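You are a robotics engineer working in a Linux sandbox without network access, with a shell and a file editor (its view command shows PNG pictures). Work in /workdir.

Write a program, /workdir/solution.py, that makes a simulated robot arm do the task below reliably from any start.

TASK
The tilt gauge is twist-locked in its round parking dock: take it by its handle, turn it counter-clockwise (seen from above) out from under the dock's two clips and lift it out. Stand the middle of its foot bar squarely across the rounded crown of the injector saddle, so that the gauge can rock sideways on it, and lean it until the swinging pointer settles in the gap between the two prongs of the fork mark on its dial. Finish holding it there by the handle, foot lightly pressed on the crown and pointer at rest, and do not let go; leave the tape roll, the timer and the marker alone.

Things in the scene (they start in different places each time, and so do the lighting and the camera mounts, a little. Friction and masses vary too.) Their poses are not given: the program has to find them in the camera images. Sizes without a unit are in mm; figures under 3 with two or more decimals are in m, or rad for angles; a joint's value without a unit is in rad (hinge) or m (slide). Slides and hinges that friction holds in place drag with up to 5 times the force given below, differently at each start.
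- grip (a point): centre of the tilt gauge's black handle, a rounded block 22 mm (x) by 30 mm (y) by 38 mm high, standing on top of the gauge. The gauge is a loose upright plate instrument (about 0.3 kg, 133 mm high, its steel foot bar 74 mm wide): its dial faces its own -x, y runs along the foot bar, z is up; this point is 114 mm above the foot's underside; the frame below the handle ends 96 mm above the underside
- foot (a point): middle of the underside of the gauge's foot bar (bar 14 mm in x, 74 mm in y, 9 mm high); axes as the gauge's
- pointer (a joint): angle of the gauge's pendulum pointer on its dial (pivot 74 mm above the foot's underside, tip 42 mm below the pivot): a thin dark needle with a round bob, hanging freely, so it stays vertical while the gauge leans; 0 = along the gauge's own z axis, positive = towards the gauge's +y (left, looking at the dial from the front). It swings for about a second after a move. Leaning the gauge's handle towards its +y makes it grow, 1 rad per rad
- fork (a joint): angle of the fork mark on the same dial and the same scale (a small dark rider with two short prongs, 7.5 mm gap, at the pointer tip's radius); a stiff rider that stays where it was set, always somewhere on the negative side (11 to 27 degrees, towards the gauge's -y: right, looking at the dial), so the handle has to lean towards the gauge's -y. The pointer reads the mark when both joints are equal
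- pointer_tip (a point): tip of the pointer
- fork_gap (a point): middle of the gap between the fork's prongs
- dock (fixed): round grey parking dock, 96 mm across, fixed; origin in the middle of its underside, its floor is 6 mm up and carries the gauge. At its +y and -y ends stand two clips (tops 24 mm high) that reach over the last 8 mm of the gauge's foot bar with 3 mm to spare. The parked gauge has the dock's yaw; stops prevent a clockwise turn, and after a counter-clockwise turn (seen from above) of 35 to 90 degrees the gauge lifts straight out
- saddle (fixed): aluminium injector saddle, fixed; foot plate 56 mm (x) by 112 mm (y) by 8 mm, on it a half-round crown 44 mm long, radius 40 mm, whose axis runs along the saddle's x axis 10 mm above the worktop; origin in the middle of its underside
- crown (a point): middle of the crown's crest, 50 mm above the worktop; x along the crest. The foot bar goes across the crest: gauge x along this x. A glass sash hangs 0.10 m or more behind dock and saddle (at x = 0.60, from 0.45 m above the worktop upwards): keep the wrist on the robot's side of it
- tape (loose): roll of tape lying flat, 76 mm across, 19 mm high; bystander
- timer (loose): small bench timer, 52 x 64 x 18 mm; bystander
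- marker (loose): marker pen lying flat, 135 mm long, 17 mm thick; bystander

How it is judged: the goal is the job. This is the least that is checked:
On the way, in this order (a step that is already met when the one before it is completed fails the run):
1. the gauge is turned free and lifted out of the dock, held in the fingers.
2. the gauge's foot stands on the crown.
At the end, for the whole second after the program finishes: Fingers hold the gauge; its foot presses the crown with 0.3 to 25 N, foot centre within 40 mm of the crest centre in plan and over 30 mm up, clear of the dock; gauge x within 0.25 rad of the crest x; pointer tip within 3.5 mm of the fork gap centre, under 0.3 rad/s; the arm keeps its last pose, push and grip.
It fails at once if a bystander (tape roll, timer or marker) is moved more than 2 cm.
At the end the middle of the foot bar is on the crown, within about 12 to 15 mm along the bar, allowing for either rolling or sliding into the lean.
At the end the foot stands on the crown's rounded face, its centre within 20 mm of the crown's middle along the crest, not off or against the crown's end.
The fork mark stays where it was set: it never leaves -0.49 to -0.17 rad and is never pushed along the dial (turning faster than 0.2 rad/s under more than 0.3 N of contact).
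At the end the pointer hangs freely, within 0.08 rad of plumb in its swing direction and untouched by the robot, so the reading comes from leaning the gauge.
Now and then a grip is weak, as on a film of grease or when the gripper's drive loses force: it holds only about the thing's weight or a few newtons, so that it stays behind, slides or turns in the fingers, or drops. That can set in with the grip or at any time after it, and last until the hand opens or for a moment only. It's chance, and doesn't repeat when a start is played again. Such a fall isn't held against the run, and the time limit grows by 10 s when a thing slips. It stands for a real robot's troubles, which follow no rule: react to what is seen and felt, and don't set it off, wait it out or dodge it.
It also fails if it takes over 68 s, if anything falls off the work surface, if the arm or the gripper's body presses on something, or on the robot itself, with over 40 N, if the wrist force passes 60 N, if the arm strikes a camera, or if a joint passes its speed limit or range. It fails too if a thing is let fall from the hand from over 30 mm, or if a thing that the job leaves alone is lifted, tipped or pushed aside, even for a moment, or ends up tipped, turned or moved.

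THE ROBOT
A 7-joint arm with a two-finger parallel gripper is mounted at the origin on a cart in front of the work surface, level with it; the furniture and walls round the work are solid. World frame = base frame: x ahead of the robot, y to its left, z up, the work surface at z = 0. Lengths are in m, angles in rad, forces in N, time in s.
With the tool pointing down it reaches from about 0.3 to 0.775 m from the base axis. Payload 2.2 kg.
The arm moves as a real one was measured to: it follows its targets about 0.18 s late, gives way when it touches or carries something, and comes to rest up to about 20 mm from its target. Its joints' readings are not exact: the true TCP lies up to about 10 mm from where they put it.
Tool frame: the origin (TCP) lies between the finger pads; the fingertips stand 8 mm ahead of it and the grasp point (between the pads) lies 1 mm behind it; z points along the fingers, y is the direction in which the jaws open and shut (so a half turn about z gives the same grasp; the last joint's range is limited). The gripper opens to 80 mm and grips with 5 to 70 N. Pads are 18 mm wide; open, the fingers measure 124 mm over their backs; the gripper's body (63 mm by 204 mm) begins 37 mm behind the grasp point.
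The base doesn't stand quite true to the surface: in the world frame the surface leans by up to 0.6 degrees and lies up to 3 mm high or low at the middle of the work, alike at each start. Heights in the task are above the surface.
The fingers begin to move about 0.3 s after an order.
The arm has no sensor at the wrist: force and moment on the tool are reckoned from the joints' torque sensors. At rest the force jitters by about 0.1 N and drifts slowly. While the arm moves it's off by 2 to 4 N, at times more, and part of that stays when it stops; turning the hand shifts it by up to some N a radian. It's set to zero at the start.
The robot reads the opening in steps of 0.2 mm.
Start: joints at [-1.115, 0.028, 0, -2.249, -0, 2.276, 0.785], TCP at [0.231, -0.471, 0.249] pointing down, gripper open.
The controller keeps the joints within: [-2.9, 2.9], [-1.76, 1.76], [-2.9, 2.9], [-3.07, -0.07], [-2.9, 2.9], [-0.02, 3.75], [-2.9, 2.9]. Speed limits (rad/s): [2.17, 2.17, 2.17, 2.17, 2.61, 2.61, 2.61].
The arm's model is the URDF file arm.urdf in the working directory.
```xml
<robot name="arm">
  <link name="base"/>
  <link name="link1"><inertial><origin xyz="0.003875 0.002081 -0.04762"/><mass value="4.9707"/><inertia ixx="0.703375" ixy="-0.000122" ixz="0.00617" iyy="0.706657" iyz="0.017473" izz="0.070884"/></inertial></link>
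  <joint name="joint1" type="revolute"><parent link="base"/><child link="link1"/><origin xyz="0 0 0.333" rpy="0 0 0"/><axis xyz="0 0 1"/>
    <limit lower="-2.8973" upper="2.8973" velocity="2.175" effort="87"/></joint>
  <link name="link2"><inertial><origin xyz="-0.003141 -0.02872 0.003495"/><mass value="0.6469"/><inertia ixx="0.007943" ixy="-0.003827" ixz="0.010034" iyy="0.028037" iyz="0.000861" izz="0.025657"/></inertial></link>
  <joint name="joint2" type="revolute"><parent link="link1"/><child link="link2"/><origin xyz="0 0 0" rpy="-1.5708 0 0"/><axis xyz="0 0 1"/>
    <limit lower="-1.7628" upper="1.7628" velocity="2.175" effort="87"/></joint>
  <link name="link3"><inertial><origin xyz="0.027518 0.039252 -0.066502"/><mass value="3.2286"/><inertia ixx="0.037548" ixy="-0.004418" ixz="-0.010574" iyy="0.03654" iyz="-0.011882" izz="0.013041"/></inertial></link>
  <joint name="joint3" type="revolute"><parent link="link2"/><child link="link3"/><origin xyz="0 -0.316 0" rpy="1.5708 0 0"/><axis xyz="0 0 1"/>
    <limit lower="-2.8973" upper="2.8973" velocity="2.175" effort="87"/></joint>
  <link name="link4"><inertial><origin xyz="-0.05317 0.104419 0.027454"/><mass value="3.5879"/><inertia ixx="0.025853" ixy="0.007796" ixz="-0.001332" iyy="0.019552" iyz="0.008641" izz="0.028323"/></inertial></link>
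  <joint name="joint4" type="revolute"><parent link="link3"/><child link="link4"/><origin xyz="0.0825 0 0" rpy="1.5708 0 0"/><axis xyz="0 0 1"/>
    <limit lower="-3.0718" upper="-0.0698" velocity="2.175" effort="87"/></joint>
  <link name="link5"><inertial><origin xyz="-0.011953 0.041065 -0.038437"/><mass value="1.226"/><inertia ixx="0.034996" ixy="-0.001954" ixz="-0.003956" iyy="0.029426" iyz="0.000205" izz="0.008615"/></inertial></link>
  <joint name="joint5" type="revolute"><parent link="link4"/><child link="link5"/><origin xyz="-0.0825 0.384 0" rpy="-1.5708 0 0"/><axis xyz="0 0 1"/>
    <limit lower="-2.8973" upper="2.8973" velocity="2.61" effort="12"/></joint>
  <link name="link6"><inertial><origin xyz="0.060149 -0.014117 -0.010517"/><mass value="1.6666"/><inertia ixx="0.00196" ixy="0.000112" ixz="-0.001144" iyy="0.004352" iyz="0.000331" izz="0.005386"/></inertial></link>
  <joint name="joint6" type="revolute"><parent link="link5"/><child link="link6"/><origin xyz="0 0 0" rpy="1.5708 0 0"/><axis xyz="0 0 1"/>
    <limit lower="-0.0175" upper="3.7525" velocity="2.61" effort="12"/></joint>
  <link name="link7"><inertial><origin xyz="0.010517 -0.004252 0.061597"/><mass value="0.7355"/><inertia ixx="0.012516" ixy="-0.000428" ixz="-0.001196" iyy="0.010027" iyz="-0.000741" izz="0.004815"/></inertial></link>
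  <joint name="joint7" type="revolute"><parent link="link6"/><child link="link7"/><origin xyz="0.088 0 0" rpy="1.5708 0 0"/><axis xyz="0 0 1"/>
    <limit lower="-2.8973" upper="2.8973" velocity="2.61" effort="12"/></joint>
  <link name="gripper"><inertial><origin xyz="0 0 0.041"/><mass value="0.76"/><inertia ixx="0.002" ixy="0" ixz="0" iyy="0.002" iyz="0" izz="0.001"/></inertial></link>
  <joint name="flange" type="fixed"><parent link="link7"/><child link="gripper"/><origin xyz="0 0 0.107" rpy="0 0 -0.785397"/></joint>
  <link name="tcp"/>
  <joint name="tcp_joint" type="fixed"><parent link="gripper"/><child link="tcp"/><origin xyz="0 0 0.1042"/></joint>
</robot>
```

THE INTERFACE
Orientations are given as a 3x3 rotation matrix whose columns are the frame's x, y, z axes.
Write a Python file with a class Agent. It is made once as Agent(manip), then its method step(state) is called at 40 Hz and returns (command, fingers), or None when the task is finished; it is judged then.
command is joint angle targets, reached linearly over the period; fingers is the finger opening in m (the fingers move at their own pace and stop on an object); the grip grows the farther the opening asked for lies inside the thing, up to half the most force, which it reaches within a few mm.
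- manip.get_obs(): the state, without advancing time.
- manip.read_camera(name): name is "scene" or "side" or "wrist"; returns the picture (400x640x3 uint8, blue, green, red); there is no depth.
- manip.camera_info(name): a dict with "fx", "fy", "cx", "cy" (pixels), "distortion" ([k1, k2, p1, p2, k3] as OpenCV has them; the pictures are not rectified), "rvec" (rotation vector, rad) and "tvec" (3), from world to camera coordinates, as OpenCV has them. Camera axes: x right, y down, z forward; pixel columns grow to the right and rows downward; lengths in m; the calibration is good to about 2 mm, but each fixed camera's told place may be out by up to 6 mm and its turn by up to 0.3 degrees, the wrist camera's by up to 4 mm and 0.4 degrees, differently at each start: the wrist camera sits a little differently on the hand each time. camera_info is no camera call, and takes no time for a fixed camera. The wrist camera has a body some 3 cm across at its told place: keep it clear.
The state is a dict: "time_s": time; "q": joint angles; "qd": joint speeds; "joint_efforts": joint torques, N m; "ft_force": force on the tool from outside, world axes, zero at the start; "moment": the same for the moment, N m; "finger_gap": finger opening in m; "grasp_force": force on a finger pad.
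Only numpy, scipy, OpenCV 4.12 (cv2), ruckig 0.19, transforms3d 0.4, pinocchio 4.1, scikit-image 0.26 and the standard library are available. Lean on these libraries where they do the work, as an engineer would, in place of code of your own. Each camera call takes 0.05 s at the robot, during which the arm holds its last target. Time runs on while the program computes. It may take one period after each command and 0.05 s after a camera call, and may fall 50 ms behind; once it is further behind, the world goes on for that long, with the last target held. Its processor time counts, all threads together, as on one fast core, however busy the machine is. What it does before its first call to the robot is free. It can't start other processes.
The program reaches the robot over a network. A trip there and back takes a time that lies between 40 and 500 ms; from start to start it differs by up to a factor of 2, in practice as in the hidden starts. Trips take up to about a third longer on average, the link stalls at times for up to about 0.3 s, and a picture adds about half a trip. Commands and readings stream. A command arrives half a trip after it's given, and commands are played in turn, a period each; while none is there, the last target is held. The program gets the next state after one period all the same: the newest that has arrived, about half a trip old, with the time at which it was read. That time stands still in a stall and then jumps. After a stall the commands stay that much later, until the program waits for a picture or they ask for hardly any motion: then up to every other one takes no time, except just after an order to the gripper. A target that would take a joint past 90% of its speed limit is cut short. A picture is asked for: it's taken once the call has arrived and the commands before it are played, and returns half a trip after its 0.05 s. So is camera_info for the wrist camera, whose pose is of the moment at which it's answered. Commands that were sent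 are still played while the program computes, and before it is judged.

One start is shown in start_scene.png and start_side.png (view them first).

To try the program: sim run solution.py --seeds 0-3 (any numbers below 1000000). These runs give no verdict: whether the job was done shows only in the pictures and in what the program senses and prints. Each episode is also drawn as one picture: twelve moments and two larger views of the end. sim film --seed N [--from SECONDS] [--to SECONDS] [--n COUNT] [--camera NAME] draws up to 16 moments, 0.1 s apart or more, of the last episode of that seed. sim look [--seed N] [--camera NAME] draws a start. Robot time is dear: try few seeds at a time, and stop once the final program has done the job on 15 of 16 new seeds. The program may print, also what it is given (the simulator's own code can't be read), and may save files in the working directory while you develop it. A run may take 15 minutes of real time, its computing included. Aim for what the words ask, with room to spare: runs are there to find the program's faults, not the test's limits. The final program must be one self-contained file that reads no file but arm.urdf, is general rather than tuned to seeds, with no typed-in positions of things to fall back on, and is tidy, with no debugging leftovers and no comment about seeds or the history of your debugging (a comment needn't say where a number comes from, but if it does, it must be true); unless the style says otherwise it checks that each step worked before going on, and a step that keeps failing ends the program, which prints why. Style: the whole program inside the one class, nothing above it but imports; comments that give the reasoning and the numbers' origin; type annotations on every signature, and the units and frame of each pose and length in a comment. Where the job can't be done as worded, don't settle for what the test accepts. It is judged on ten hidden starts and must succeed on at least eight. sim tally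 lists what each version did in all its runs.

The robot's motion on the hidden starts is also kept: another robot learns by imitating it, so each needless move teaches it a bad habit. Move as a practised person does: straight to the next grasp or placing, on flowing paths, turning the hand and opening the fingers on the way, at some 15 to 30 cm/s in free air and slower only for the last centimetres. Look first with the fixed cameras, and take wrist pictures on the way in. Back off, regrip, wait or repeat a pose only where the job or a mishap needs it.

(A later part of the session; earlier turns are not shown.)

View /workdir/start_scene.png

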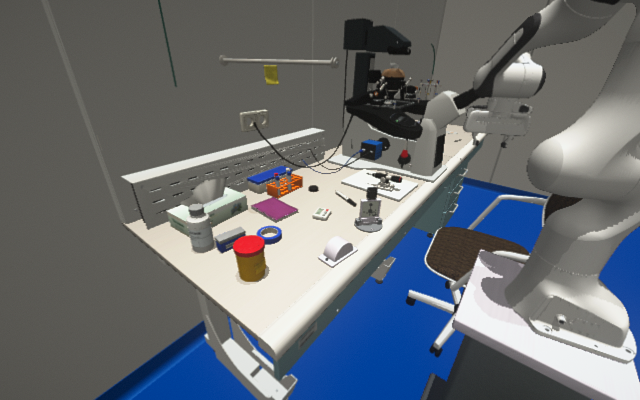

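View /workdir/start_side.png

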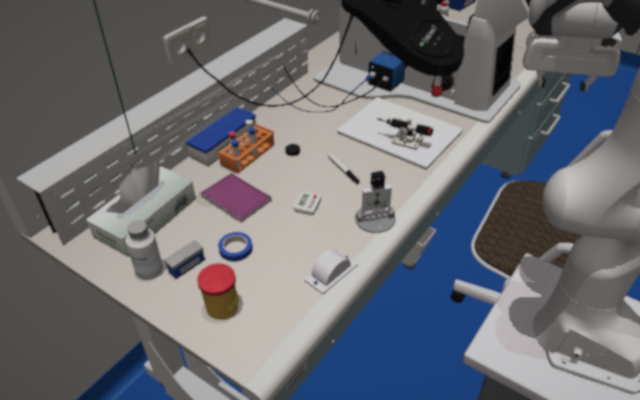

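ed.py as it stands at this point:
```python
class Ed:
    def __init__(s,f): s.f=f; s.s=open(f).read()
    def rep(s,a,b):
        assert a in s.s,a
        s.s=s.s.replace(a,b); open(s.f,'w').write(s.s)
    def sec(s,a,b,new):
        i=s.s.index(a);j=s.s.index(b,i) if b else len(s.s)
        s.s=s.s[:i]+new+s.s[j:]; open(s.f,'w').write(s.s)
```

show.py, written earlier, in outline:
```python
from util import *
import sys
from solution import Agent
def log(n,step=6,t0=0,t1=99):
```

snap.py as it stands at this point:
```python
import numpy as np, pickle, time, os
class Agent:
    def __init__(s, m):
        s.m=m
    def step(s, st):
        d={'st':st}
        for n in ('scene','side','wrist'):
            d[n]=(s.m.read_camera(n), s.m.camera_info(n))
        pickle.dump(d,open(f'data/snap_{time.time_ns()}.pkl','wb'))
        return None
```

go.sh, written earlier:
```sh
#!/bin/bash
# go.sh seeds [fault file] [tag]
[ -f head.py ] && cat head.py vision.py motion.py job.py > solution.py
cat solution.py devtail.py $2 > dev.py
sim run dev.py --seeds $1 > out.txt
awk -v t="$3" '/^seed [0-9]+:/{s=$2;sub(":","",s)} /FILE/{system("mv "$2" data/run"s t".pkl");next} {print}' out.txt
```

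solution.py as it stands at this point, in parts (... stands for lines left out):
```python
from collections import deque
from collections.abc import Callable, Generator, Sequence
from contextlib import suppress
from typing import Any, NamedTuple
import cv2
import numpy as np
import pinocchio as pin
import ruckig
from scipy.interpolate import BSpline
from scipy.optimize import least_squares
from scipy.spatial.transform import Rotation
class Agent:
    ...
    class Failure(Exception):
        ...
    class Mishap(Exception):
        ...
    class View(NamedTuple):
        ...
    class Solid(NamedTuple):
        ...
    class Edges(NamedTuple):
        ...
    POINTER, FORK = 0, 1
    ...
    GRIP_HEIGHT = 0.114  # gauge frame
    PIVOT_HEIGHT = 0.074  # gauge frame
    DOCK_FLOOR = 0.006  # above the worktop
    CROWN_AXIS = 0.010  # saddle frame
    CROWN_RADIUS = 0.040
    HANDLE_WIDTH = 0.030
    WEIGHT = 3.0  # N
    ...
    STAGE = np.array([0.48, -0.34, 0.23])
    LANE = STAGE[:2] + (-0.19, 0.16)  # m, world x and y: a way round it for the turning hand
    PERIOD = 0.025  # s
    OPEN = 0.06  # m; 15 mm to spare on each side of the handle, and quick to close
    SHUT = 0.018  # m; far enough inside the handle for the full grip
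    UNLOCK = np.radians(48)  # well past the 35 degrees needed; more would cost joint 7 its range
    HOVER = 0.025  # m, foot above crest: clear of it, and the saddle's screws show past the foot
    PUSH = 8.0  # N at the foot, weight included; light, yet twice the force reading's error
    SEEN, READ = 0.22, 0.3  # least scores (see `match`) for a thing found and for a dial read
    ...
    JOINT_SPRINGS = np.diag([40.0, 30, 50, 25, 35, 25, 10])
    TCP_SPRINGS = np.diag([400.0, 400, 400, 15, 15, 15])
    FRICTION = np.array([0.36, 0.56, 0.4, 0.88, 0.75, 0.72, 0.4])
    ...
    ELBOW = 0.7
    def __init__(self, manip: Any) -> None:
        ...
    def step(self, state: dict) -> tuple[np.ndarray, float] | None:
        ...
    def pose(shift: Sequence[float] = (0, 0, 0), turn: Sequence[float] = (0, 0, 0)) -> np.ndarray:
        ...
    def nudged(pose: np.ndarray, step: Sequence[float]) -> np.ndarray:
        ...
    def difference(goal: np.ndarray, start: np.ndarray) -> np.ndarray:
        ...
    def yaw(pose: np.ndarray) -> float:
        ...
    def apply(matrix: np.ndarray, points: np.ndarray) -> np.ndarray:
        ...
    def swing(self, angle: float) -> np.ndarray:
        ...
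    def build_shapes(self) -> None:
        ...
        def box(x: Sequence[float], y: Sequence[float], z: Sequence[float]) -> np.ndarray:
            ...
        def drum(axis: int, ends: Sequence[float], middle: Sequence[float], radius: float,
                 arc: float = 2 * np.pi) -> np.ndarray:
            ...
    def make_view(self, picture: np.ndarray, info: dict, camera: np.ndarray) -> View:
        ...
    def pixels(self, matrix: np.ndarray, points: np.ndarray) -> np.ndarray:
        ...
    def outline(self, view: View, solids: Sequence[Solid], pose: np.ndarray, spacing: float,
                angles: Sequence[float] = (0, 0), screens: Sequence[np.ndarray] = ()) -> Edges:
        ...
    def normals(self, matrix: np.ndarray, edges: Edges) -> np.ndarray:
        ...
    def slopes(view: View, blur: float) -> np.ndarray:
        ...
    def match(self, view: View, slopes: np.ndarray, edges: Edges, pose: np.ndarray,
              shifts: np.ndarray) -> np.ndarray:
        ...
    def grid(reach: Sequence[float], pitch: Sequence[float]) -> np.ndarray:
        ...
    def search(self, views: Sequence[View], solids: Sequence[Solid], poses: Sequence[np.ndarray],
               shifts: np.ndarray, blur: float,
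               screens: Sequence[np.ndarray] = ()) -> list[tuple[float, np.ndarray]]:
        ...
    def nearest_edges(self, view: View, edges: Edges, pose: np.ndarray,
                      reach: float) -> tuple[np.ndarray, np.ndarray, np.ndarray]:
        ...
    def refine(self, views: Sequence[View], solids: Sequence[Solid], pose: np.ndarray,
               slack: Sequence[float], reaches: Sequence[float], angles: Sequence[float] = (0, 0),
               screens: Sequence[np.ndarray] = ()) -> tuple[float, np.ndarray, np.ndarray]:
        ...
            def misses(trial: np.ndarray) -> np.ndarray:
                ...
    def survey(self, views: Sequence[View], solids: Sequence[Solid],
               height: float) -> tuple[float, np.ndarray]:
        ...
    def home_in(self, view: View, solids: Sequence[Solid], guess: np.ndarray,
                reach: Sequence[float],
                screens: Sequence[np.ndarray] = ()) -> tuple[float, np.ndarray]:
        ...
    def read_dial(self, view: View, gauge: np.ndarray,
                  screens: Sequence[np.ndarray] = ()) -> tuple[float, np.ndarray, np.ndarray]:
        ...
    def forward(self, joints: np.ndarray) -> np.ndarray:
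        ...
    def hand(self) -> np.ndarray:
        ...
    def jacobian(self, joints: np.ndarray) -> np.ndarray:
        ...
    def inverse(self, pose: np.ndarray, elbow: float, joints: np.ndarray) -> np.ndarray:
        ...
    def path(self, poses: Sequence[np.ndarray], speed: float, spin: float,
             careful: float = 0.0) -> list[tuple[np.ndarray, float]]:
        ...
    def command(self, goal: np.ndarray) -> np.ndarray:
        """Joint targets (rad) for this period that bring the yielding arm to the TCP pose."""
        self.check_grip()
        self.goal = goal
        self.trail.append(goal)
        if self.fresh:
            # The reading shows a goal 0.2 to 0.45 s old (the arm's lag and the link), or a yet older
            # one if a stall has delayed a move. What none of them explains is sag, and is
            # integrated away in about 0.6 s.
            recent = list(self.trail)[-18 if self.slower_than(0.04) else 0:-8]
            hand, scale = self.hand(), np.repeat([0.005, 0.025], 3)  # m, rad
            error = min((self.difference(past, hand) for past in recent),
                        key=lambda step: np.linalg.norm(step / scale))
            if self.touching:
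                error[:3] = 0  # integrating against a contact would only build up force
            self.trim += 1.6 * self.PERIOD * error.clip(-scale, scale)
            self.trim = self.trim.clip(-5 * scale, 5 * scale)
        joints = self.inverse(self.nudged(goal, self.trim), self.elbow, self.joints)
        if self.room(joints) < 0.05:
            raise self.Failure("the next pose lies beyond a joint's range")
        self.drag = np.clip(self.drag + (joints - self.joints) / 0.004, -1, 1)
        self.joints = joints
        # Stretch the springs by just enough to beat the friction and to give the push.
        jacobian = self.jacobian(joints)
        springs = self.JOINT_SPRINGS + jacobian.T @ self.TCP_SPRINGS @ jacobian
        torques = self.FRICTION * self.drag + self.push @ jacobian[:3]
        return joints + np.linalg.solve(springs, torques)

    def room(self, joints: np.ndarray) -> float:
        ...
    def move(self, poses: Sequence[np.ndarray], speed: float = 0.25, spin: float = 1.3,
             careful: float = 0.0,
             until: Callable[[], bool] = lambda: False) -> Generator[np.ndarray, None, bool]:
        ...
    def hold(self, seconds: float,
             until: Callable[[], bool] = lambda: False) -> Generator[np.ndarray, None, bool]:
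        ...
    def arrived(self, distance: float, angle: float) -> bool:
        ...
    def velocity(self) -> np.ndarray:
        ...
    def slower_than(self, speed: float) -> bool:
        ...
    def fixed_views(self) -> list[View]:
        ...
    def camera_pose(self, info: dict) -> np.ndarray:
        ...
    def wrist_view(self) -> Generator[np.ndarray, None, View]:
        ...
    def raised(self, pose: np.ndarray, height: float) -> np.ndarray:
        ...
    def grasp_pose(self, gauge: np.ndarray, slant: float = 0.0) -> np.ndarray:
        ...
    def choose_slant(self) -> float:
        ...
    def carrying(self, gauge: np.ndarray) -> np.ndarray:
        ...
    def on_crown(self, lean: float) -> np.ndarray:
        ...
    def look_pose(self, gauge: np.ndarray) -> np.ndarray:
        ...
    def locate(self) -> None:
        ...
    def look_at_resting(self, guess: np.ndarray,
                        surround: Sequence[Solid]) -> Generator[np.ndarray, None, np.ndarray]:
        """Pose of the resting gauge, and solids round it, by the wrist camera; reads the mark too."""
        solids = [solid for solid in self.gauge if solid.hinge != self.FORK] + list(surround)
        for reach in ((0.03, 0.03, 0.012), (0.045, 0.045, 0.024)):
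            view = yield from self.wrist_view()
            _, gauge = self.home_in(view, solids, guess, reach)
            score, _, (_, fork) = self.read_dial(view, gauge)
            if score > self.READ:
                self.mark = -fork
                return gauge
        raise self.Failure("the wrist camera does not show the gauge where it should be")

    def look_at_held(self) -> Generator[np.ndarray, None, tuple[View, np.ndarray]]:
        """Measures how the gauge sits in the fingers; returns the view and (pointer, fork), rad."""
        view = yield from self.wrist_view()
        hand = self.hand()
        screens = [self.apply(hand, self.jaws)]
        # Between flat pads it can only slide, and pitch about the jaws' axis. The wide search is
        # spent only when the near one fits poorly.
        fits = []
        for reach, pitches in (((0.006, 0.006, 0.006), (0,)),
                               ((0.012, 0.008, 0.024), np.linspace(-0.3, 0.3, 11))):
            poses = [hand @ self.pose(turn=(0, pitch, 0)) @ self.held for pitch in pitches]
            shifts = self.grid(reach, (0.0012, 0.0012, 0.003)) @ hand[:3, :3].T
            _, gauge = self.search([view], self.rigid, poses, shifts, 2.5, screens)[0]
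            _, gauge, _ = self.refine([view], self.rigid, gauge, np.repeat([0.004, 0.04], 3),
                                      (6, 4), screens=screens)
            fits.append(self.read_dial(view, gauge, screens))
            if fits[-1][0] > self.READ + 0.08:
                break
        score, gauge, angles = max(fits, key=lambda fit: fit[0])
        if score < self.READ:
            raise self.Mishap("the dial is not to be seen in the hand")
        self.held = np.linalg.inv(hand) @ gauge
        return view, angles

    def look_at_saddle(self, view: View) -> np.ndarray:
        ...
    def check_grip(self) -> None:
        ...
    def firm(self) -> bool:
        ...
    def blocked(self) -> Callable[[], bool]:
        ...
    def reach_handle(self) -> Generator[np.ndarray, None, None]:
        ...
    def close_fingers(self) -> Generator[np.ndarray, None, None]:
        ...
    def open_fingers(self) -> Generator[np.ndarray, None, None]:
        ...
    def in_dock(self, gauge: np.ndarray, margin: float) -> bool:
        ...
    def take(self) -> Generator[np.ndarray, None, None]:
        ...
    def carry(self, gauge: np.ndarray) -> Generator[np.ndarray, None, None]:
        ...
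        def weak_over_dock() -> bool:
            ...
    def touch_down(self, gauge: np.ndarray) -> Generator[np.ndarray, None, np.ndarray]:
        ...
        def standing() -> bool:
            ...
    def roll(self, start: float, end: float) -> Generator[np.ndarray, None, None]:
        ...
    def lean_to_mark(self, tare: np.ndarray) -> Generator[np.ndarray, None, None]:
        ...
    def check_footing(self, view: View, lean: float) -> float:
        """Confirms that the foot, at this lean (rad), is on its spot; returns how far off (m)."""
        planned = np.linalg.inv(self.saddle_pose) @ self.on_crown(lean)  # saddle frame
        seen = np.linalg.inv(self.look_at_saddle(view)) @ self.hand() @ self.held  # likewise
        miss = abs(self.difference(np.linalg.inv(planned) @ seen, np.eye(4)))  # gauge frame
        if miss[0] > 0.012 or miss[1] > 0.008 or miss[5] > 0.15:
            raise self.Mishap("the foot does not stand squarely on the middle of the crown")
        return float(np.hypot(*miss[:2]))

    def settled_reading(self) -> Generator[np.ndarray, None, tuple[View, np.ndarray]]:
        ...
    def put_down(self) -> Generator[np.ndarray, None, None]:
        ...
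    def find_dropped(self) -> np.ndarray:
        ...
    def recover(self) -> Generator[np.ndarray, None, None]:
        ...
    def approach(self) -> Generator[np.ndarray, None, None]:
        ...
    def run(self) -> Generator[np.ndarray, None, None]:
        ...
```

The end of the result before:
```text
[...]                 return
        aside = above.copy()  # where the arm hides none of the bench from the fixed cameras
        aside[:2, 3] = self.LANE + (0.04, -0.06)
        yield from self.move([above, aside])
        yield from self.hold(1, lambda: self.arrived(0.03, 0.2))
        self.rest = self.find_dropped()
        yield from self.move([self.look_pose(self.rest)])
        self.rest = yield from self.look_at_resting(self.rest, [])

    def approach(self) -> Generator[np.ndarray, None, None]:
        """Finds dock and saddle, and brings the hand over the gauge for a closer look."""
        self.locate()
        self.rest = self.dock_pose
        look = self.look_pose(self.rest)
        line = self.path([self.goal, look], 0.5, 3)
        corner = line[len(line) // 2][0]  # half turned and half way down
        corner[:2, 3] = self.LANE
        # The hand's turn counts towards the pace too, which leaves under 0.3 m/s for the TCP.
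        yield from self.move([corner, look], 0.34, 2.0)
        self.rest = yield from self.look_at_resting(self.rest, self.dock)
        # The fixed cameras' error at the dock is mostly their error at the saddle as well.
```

```bash
cd /workdir; sed -n 622p solution.py; python - <<'E'
from ed import Ed
s=Ed('solution.py')
s.rep("or a yet older\n            # one if a stall has delayed a move. What none of them explains is sag, and is\n","or a yet\n            # older one if a stall has delayed a move. What none of them explains is sag, and is\n")
s.rep("Pose of the resting gauge, and solids round it, by the wrist camera; reads the mark too.","Pose of the resting gauge, fitted with `surround` in a wrist view; reads the mark too.")
s.rep("        # Between flat pads it can only slide, and pitch about the jaws' axis. The wide search is\n        # spent only when the near one fits poorly.","        # Between flat pads it can only slide (m, tool axes) and pitch (rad, about the jaws' axis).\n        # The wide search is spent only when the near one fits poorly.")
s.rep("        if miss[0] > 0.012","        # Along the crest and along the bar (m), and in heading (rad): inside the task's limits.\n        if miss[0] > 0.012")
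E
awk 'length>100{print NR}' solution.py; sim run solution.py --seeds 100-107
```

```text
        """Pose of the resting gauge, and solids round it, by the wrist camera; reads the mark too."""
seed 100: ran (16.35 s, 0.6 s of it while the program computed)
  peaks (forces smoothed over 0.04 s; joint_speed as a share of its limit): {'wrist_N': 5.17, 'joint_speed': 0.75}
  printed:
    Done: pointer -0.300 rad, fork -0.306 rad, foot 7.8 N and 3 mm off its spot, grip 35 N
seed 101: ran (18.12 s, 0.59 s of it while the program computed)
  peaks (forces smoothed over 0.04 s; joint_speed as a share of its limit): {'wrist_N': 7.21, 'joint_speed': 0.61}
  printed:
    At 8.1 s the grip is weak: gripping again
    Done: pointer -0.443 rad, fork -0.456 rad, foot 9.0 N and 5 mm off its spot, grip 35 N
seed 102: ran (16.65 s, 0.58 s of it while the program computed)
  peaks (forces smoothed over 0.04 s; joint_speed as a share of its limit): {'wrist_N': 6.19, 'joint_speed': 0.7}
  printed:
    Done: pointer -0.319 rad, fork -0.316 rad, foot 8.2 N and 2 mm off its spot, grip 35 N
seed 103: ran (16.34 s, 0.57 s of it while the program computed)
  peaks (forces smoothed over 0.04 s; joint_speed as a share of its limit): {'wrist_N': 6.08, 'joint_speed': 0.64}
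  printed:
    Done: pointer -0.206 rad, fork -0.207 rad, foot 7.6 N and 5 mm off its spot, grip 35 N
seed 104: ran (17.07 s, 0.57 s of it while the program computed)
  peaks (forces smoothed over 0.04 s; joint_speed as a share of its limit): {'wrist_N': 5.88, 'joint_speed': 0.73}
  printed:
    Done: pointer -0.233 rad, fork -0.237 rad, foot 9.8 N and 5 mm off its spot, grip 35 N
seed 105: ran (18.04 s, 0.62 s of it while the program computed)
  peaks (forces smoothed over 0.04 s; joint_speed as a share of its limit): {'wrist_N': 6.36, 'joint_speed': 0.75}
  printed:
    Done: pointer -0.388 rad, fork -0.388 rad, foot 8.8 N and 3 mm off its spot, grip 35 N
seed 106: ran (47.57 s, 1.75 s of it while the program computed)
  peaks (forces smoothed over 0.04 s; joint_speed as a share of its limit): {'wrist_N': 6.96, 'joint_speed': 0.68}
  printed:
    At 10.7 s the wrist camera does not show the saddle under the gauge
    At 22.0 s the wrist camera does not show the saddle under the gauge
    At 34.1 s the wrist camera does not show the saddle under the gauge
    At 46.0 s the wrist camera does not show the saddle under the gauge
    Stopped: four tries have ended in the mishaps above
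seed 107: ran (20.05 s, 0.59 s of it while the program computed)
  peaks (forces smoothed over 0.04 s; joint_speed as a share of its limit): {'wrist_N': 4.07, 'joint_speed': 0.67}
  printed:
    Done: pointer -0.453 rad, fork -0.437 rad, foot 6.2 N and 4 mm off its spot, grip 35 N
seed 100 drawn, picture: /workdir/pics/film_44_100.png
seed 101 drawn, picture: /workdir/pics/film_44_101.png
seed 102 drawn, picture: /workdir/pics/film_44_102.png
seed 103 drawn, picture: /workdir/pics/film_44_103.png
seed 104 drawn, picture: /workdir/pics/film_44_104.png
seed 105 drawn, picture: /workdir/pics/film_44_105.png
seed 106 drawn, picture: /workdir/pics/film_44_106.png
seed 107 drawn, picture: /workdir/pics/film_44_107.png
8 run
```

```bash
cd /workdir; cat > fault3.py <<'E'
_ls=Agent.look_at_saddle
def ls(s,v):
    s.o['sad']=(s.saddle_pose,s.hand(),s.held,tuple(v)); print(s.slant,s.saddle_pose)
    try:_ls(s,v)
    finally: raise s.Failure('dev')
Agent.look_at_saddle=ls
E
./go.sh 106 fault3.py; python -c "
from show import *
o=pickle.load(open('data/run106.pkl','rb'))
for f in o['fits']: print(f[0],len(f[2]),round(f[3][0],2),f[3][1][:3,3],a.yaw(f[3][1]))
ims=[p[1] for p in o['pics']];cv2.imwrite('m.png',np.vstack([np.hstack(ims[:2]),np.hstack(ims[-2:])]))"
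```

View /workdir/m.png

```text
seed 106: ran (12.34 s, 0.64 s of it while the program computed)
  peaks (forces smoothed over 0.04 s; joint_speed as a share of its limit): {'wrist_N': 4.06, 'joint_speed': 0.68}
  printed:
    0.15 [[ 9.99240234e-01  3.89737751e-02 -1.84060690e-06  4.16230368e-01]
     [-3.89737751e-02  9.99240234e-01  4.43969296e-06 -2.66016533e-01]
     [ 2.01224007e-06 -4.36458443e-06  1.00000000e+00  1.71112690e-03]
     [ 0.00000000e+00  0.00000000e+00  0.00000000e+00  1.00000000e+00]]
    Stopped: dev
seed 106 drawn, picture: /workdir/pics/film_45_106.png
1 run
1 4 0.44 [ 0.4948 -0.1874  0.006 ] -0.6536936241996876
1 4 0.38 [ 0.4981 -0.192   0.006 ] -0.5866633652165186
1 5 0.23 [ 0.4183 -0.2704 -0.    ] -0.024302219608616418
1 5 0.24 [ 0.4188 -0.2707 -0.    ] -0.05366507725234933
2 17 0.49 [ 0.4941 -0.1852  0.0077] -0.6665902607985359
2 19 0.49 [ 0.4941 -0.1854  0.0071] -0.6696932185355781
3 14 0.47 [ 0.4087 -0.266   0.0757] -0.03961199030101293
3 19 0.5 [ 0.4086 -0.266   0.0758] -0.04447822300943093
3 5 0.16 [ 0.4169 -0.2535  0.0087] 0.07445986581236472
3 5 -0.01 [ 0.4521 -0.2756  0.02  ] -0.1320463590003977
```

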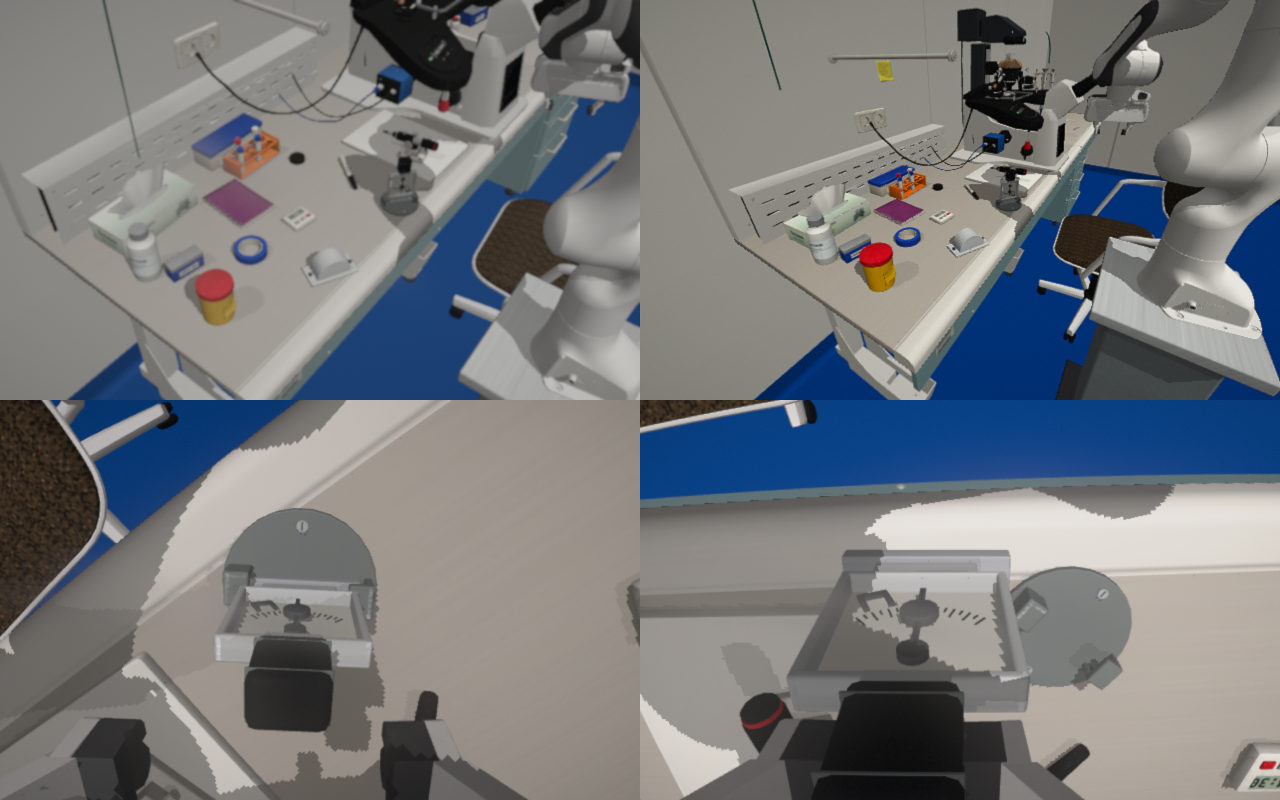

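```bash
cd /workdir; sim run snap.py --seeds 200-229 | grep -c ran; python - <<'E'
from ed import Ed
s=Ed('solution.py')
s.sec("        The whole strip between","    def home_in",'''        The whole strip between the bench's edge and the sash is searched, in squares of 0.2 m over
        which the outline hardly changes. Half a turn of headings is enough, as the outlines are
        the same from behind. Each view proposes places in each square, because in a single blurred
        picture the bench's edge can outscore the pale saddle; all views then decide between them.
        """
        fits = []
        for y in (-0.3, -0.1, 0.1, 0.3):  # m, world
            poses = [self.pose((0.5, y, height), (0, 0, yaw))
                     for yaw in np.radians(np.arange(-105, 75, 15))]
            for view in views:
                found = self.search([view], solids, poses, self.grid((0.1, 0.1, 0), [0.005] * 3),
                                    1.4)
                fits += [self.confirm(views, solids, pose) for _, pose in found[:1]]
        self.FITS = fits
        return max(fits, key=lambda fit: fit[0])

    def confirm(self, views: Sequence[View], solids: Sequence[Solid],
                guess: np.ndarray) -> tuple[float, np.ndarray]:
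        """Mean score and pose over the views for a thing near a guessed pose.

        The cameras' mounting errors differ by more than a pixel, so each is fitted alone.
        """
        poses = [self.nudged(guess, (0, 0, 0, 0, 0, turn)) for turn in np.linspace(-0.2, 0.2, 5)]
        shifts = self.grid((0.018, 0.018, 0), [0.0015] * 3)
        fits = [self.search([view], solids, poses, shifts, 0.9)[0] for view in views]
        step = np.mean([self.difference(pose, guess) for _, pose in fits], axis=0)
        return float(np.mean([score for score, _ in fits])), self.nudged(guess, step)

''')
E
cat > t6.py <<'E'
from show import *
import time
cv2.setNumThreads(1)
S=[(f[5:12],pickle.load(open(f,'rb'))) for f in sorted(glob.glob('data/s*.pkl'))]
for n in (12,13,14,15,16,106):
    o=pickle.load(open(f'data/run{n}.pkl','rb'));S.append((n,{c:([p[1] for p in o['pics'] if p[0]==c][0],o['info'][c]) for c in('side','scene')}))
out=[]
for n,d in S:
    t=time.process_time();vs=[a.make_view(*d[c],camT(d[c][1])) for c in('side','scene')];r=[];im=d['side'][0].copy()
    for sol,h in((a.body+a.dock,.006),(a.saddle,0)):
        s,T=a.survey(vs,sol,h);r+=['%.2f/%.2f'%(s,max(f[0] for f in a.FITS if np.linalg.norm((f[1]-T)[:3,3])>.02)),T[:2,3].round(3),round(np.degrees(a.yaw(T)))]
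        cv2.circle(im,proj(d['side'][1],T[:3,3])[0].astype(int).tolist(),4,(0,0,255) if h else (0,255,0),-1)
    print(n,*r,round(time.process_time()-t,2));out.append(im[130:350,240:460])
cv2.imwrite('m.png',np.vstack([np.hstack(out[i:i+8]) for i in range(0,48,8)]))
E
OMP_NUM_THREADS=1 python t6.py
```

View /workdir/m.png

```text
30
s0.pkl 0.54/0.18 [0.481 0.143] -54 0.41/0.26 [ 0.482 -0.067] -9 0.51
s1.pkl 0.49/0.19 [ 0.477 -0.14 ] -21 0.40/0.28 [0.482 0.25 ] -21 0.49
s10.pkl 0.44/0.12 [0.491 0.138] -64 0.39/0.25 [ 0.48  -0.176] -6 0.49
s11.pkl 0.49/0.12 [0.477 0.176] -51 0.42/0.29 [ 0.473 -0.072] -33 0.51
s2.pkl 0.48/0.15 [0.477 0.152] -48 0.37/0.24 [ 0.481 -0.09 ] -36 0.49
s3.pkl 0.51/0.16 [ 0.474 -0.144] -34 0.53/0.27 [0.474 0.134] -30 0.51
s4.pkl 0.53/0.13 [ 0.475 -0.149] -48 0.47/0.28 [0.492 0.226] -33 0.5
s5.pkl 0.51/0.13 [0.49 0.18] -54 0.43/0.31 [ 0.484 -0.147] -27 0.48
s6.pkl 0.50/0.17 [0.487 0.15 ] -36 0.40/0.31 [ 0.498 -0.112] -21 0.48
s7.pkl 0.53/0.20 [ 0.474 -0.076] -51 0.50/0.32 [0.483 0.244] -6 0.48
s8.pkl 0.52/0.13 [0.482 0.25 ] -30 0.41/0.30 [ 0.493 -0.154] -21 0.48
s9.pkl 0.52/0.17 [ 0.483 -0.062] -24 0.39/0.28 [0.486 0.15 ] -3 0.49
snap_17 0.53/0.18 [0.48  0.171] -33 0.41/0.29 [ 0.475 -0.133] -6 0.5
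snap_17 0.51/0.12 [0.486 0.206] -51 0.45/0.28 [ 0.484 -0.123] -21 0.48
snap_17 0.52/0.12 [0.497 0.186] -34 0.43/0.28 [ 0.487 -0.128] -15 0.49
snap_17 0.51/0.11 [0.493 0.147] -45 0.34/0.27 [ 0.48  -0.084] -18 0.5
snap_17 0.46/0.11 [0.48  0.228] -45 0.28/0.25 [ 0.463 -0.166] -24 0.49
snap_17 0.46/0.09 [0.496 0.134] -45 0.26/0.24 [0.416 0.092] 0 0.49
snap_17 0.48/0.11 [0.489 0.157] -39 0.41/0.27 [ 0.486 -0.187] -3 0.51
snap_17 0.49/0.09 [0.477 0.175] -33 0.31/0.30 [ 0.486 -0.135] -24 0.49
snap_17 0.49/0.16 [ 0.476 -0.105] -51 0.41/0.26 [0.479 0.19 ] -9 0.52
snap_17 0.53/0.16 [0.499 0.203] -33 0.43/0.29 [ 0.496 -0.094] 0 0.49
snap_17 0.44/0.17 [ 0.47 -0.12] -33 0.45/0.24 [0.487 0.21 ] -19 0.51
snap_17 0.47/0.13 [0.478 0.157] -33 0.32/0.31 [ 0.474 -0.067] -18 0.49
snap_17 0.40/0.15 [ 0.469 -0.181] -27 0.44/0.31 [0.48  0.146] -9 0.47
snap_17 0.48/0.17 [ 0.474 -0.089] -39 0.46/0.30 [0.482 0.208] -30 0.47
snap_17 0.57/0.16 [0.474 0.167] -27 0.43/0.30 [ 0.484 -0.082] -36 0.48
snap_17 0.49/0.16 [0.498 0.108] -27 0.38/0.30 [ 0.485 -0.185] -15 0.48
snap_17 0.53/0.12 [0.491 0.208] -39 0.36/0.29 [ 0.484 -0.071] -18 0.49
snap_17 0.55/0.13 [0.488 0.217] -30 0.44/0.26 [ 0.476 -0.07 ] -9 0.48
snap_17 0.51/0.14 [0.492 0.194] -33 0.47/0.28 [ 0.47  -0.165] -30 0.48
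snap_17 0.50/0.19 [ 0.473 -0.081] -24 0.39/0.28 [0.482 0.15 ] -30 0.5
snap_17 0.51/0.15 [ 0.479 -0.098] -21 0.36/0.31 [0.492 0.125] 0 0.51
snap_17 0.51/0.14 [0.486 0.135] -33 0.36/0.27 [ 0.483 -0.081] -27 0.5
snap_17 0.49/0.13 [ 0.493 -0.19 ] -21 0.47/0.23 [0.481 0.208] -15 0.51
snap_17 0.41/0.11 [ 0.486 -0.168] -48 0.36/0.25 [0.493 0.164] -15 0.49
snap_17 0.49/0.14 [0.484 0.169] -48 0.43/0.30 [ 0.484 -0.072] -9 0.48
snap_17 0.53/0.19 [ 0.484 -0.11 ] -54 0.42/0.29 [0.48  0.143] 0 0.47
snap_17 0.53/0.10 [0.484 0.205] -26 0.42/0.28 [ 0.48 -0.19] -30 0.51
snap_17 0.43/0.18 [ 0.486 -0.155] -36 0.37/0.25 [0.478 0.174] 0 0.5
snap_17 0.51/0.11 [0.495 0.241] -45 0.38/0.27 [ 0.488 -0.152] -21 0.48
snap_17 0.48/0.18 [0.487 0.167] -36 0.34/0.31 [ 0.486 -0.161] 0 0.49
12 0.49/0.17 [ 0.479 -0.171] -54 0.49/0.27 [0.476 0.251] -30 0.5
13 0.49/0.18 [ 0.466 -0.07 ] -49 0.47/0.30 [0.487 0.233] -36 0.54
14 0.48/0.12 [ 0.486 -0.121] -24 0.41/0.30 [0.491 0.159] -9 0.52
15 0.53/0.11 [0.481 0.23 ] -63 0.48/0.30 [ 0.476 -0.174] -21 0.52
16 0.47/0.18 [ 0.486 -0.195] -48 0.48/0.28 [0.484 0.168] -6 0.52
106 0.44/0.09 [ 0.498 -0.187] -39 0.29/0.26 [0.496 0.103] -30 0.5
```

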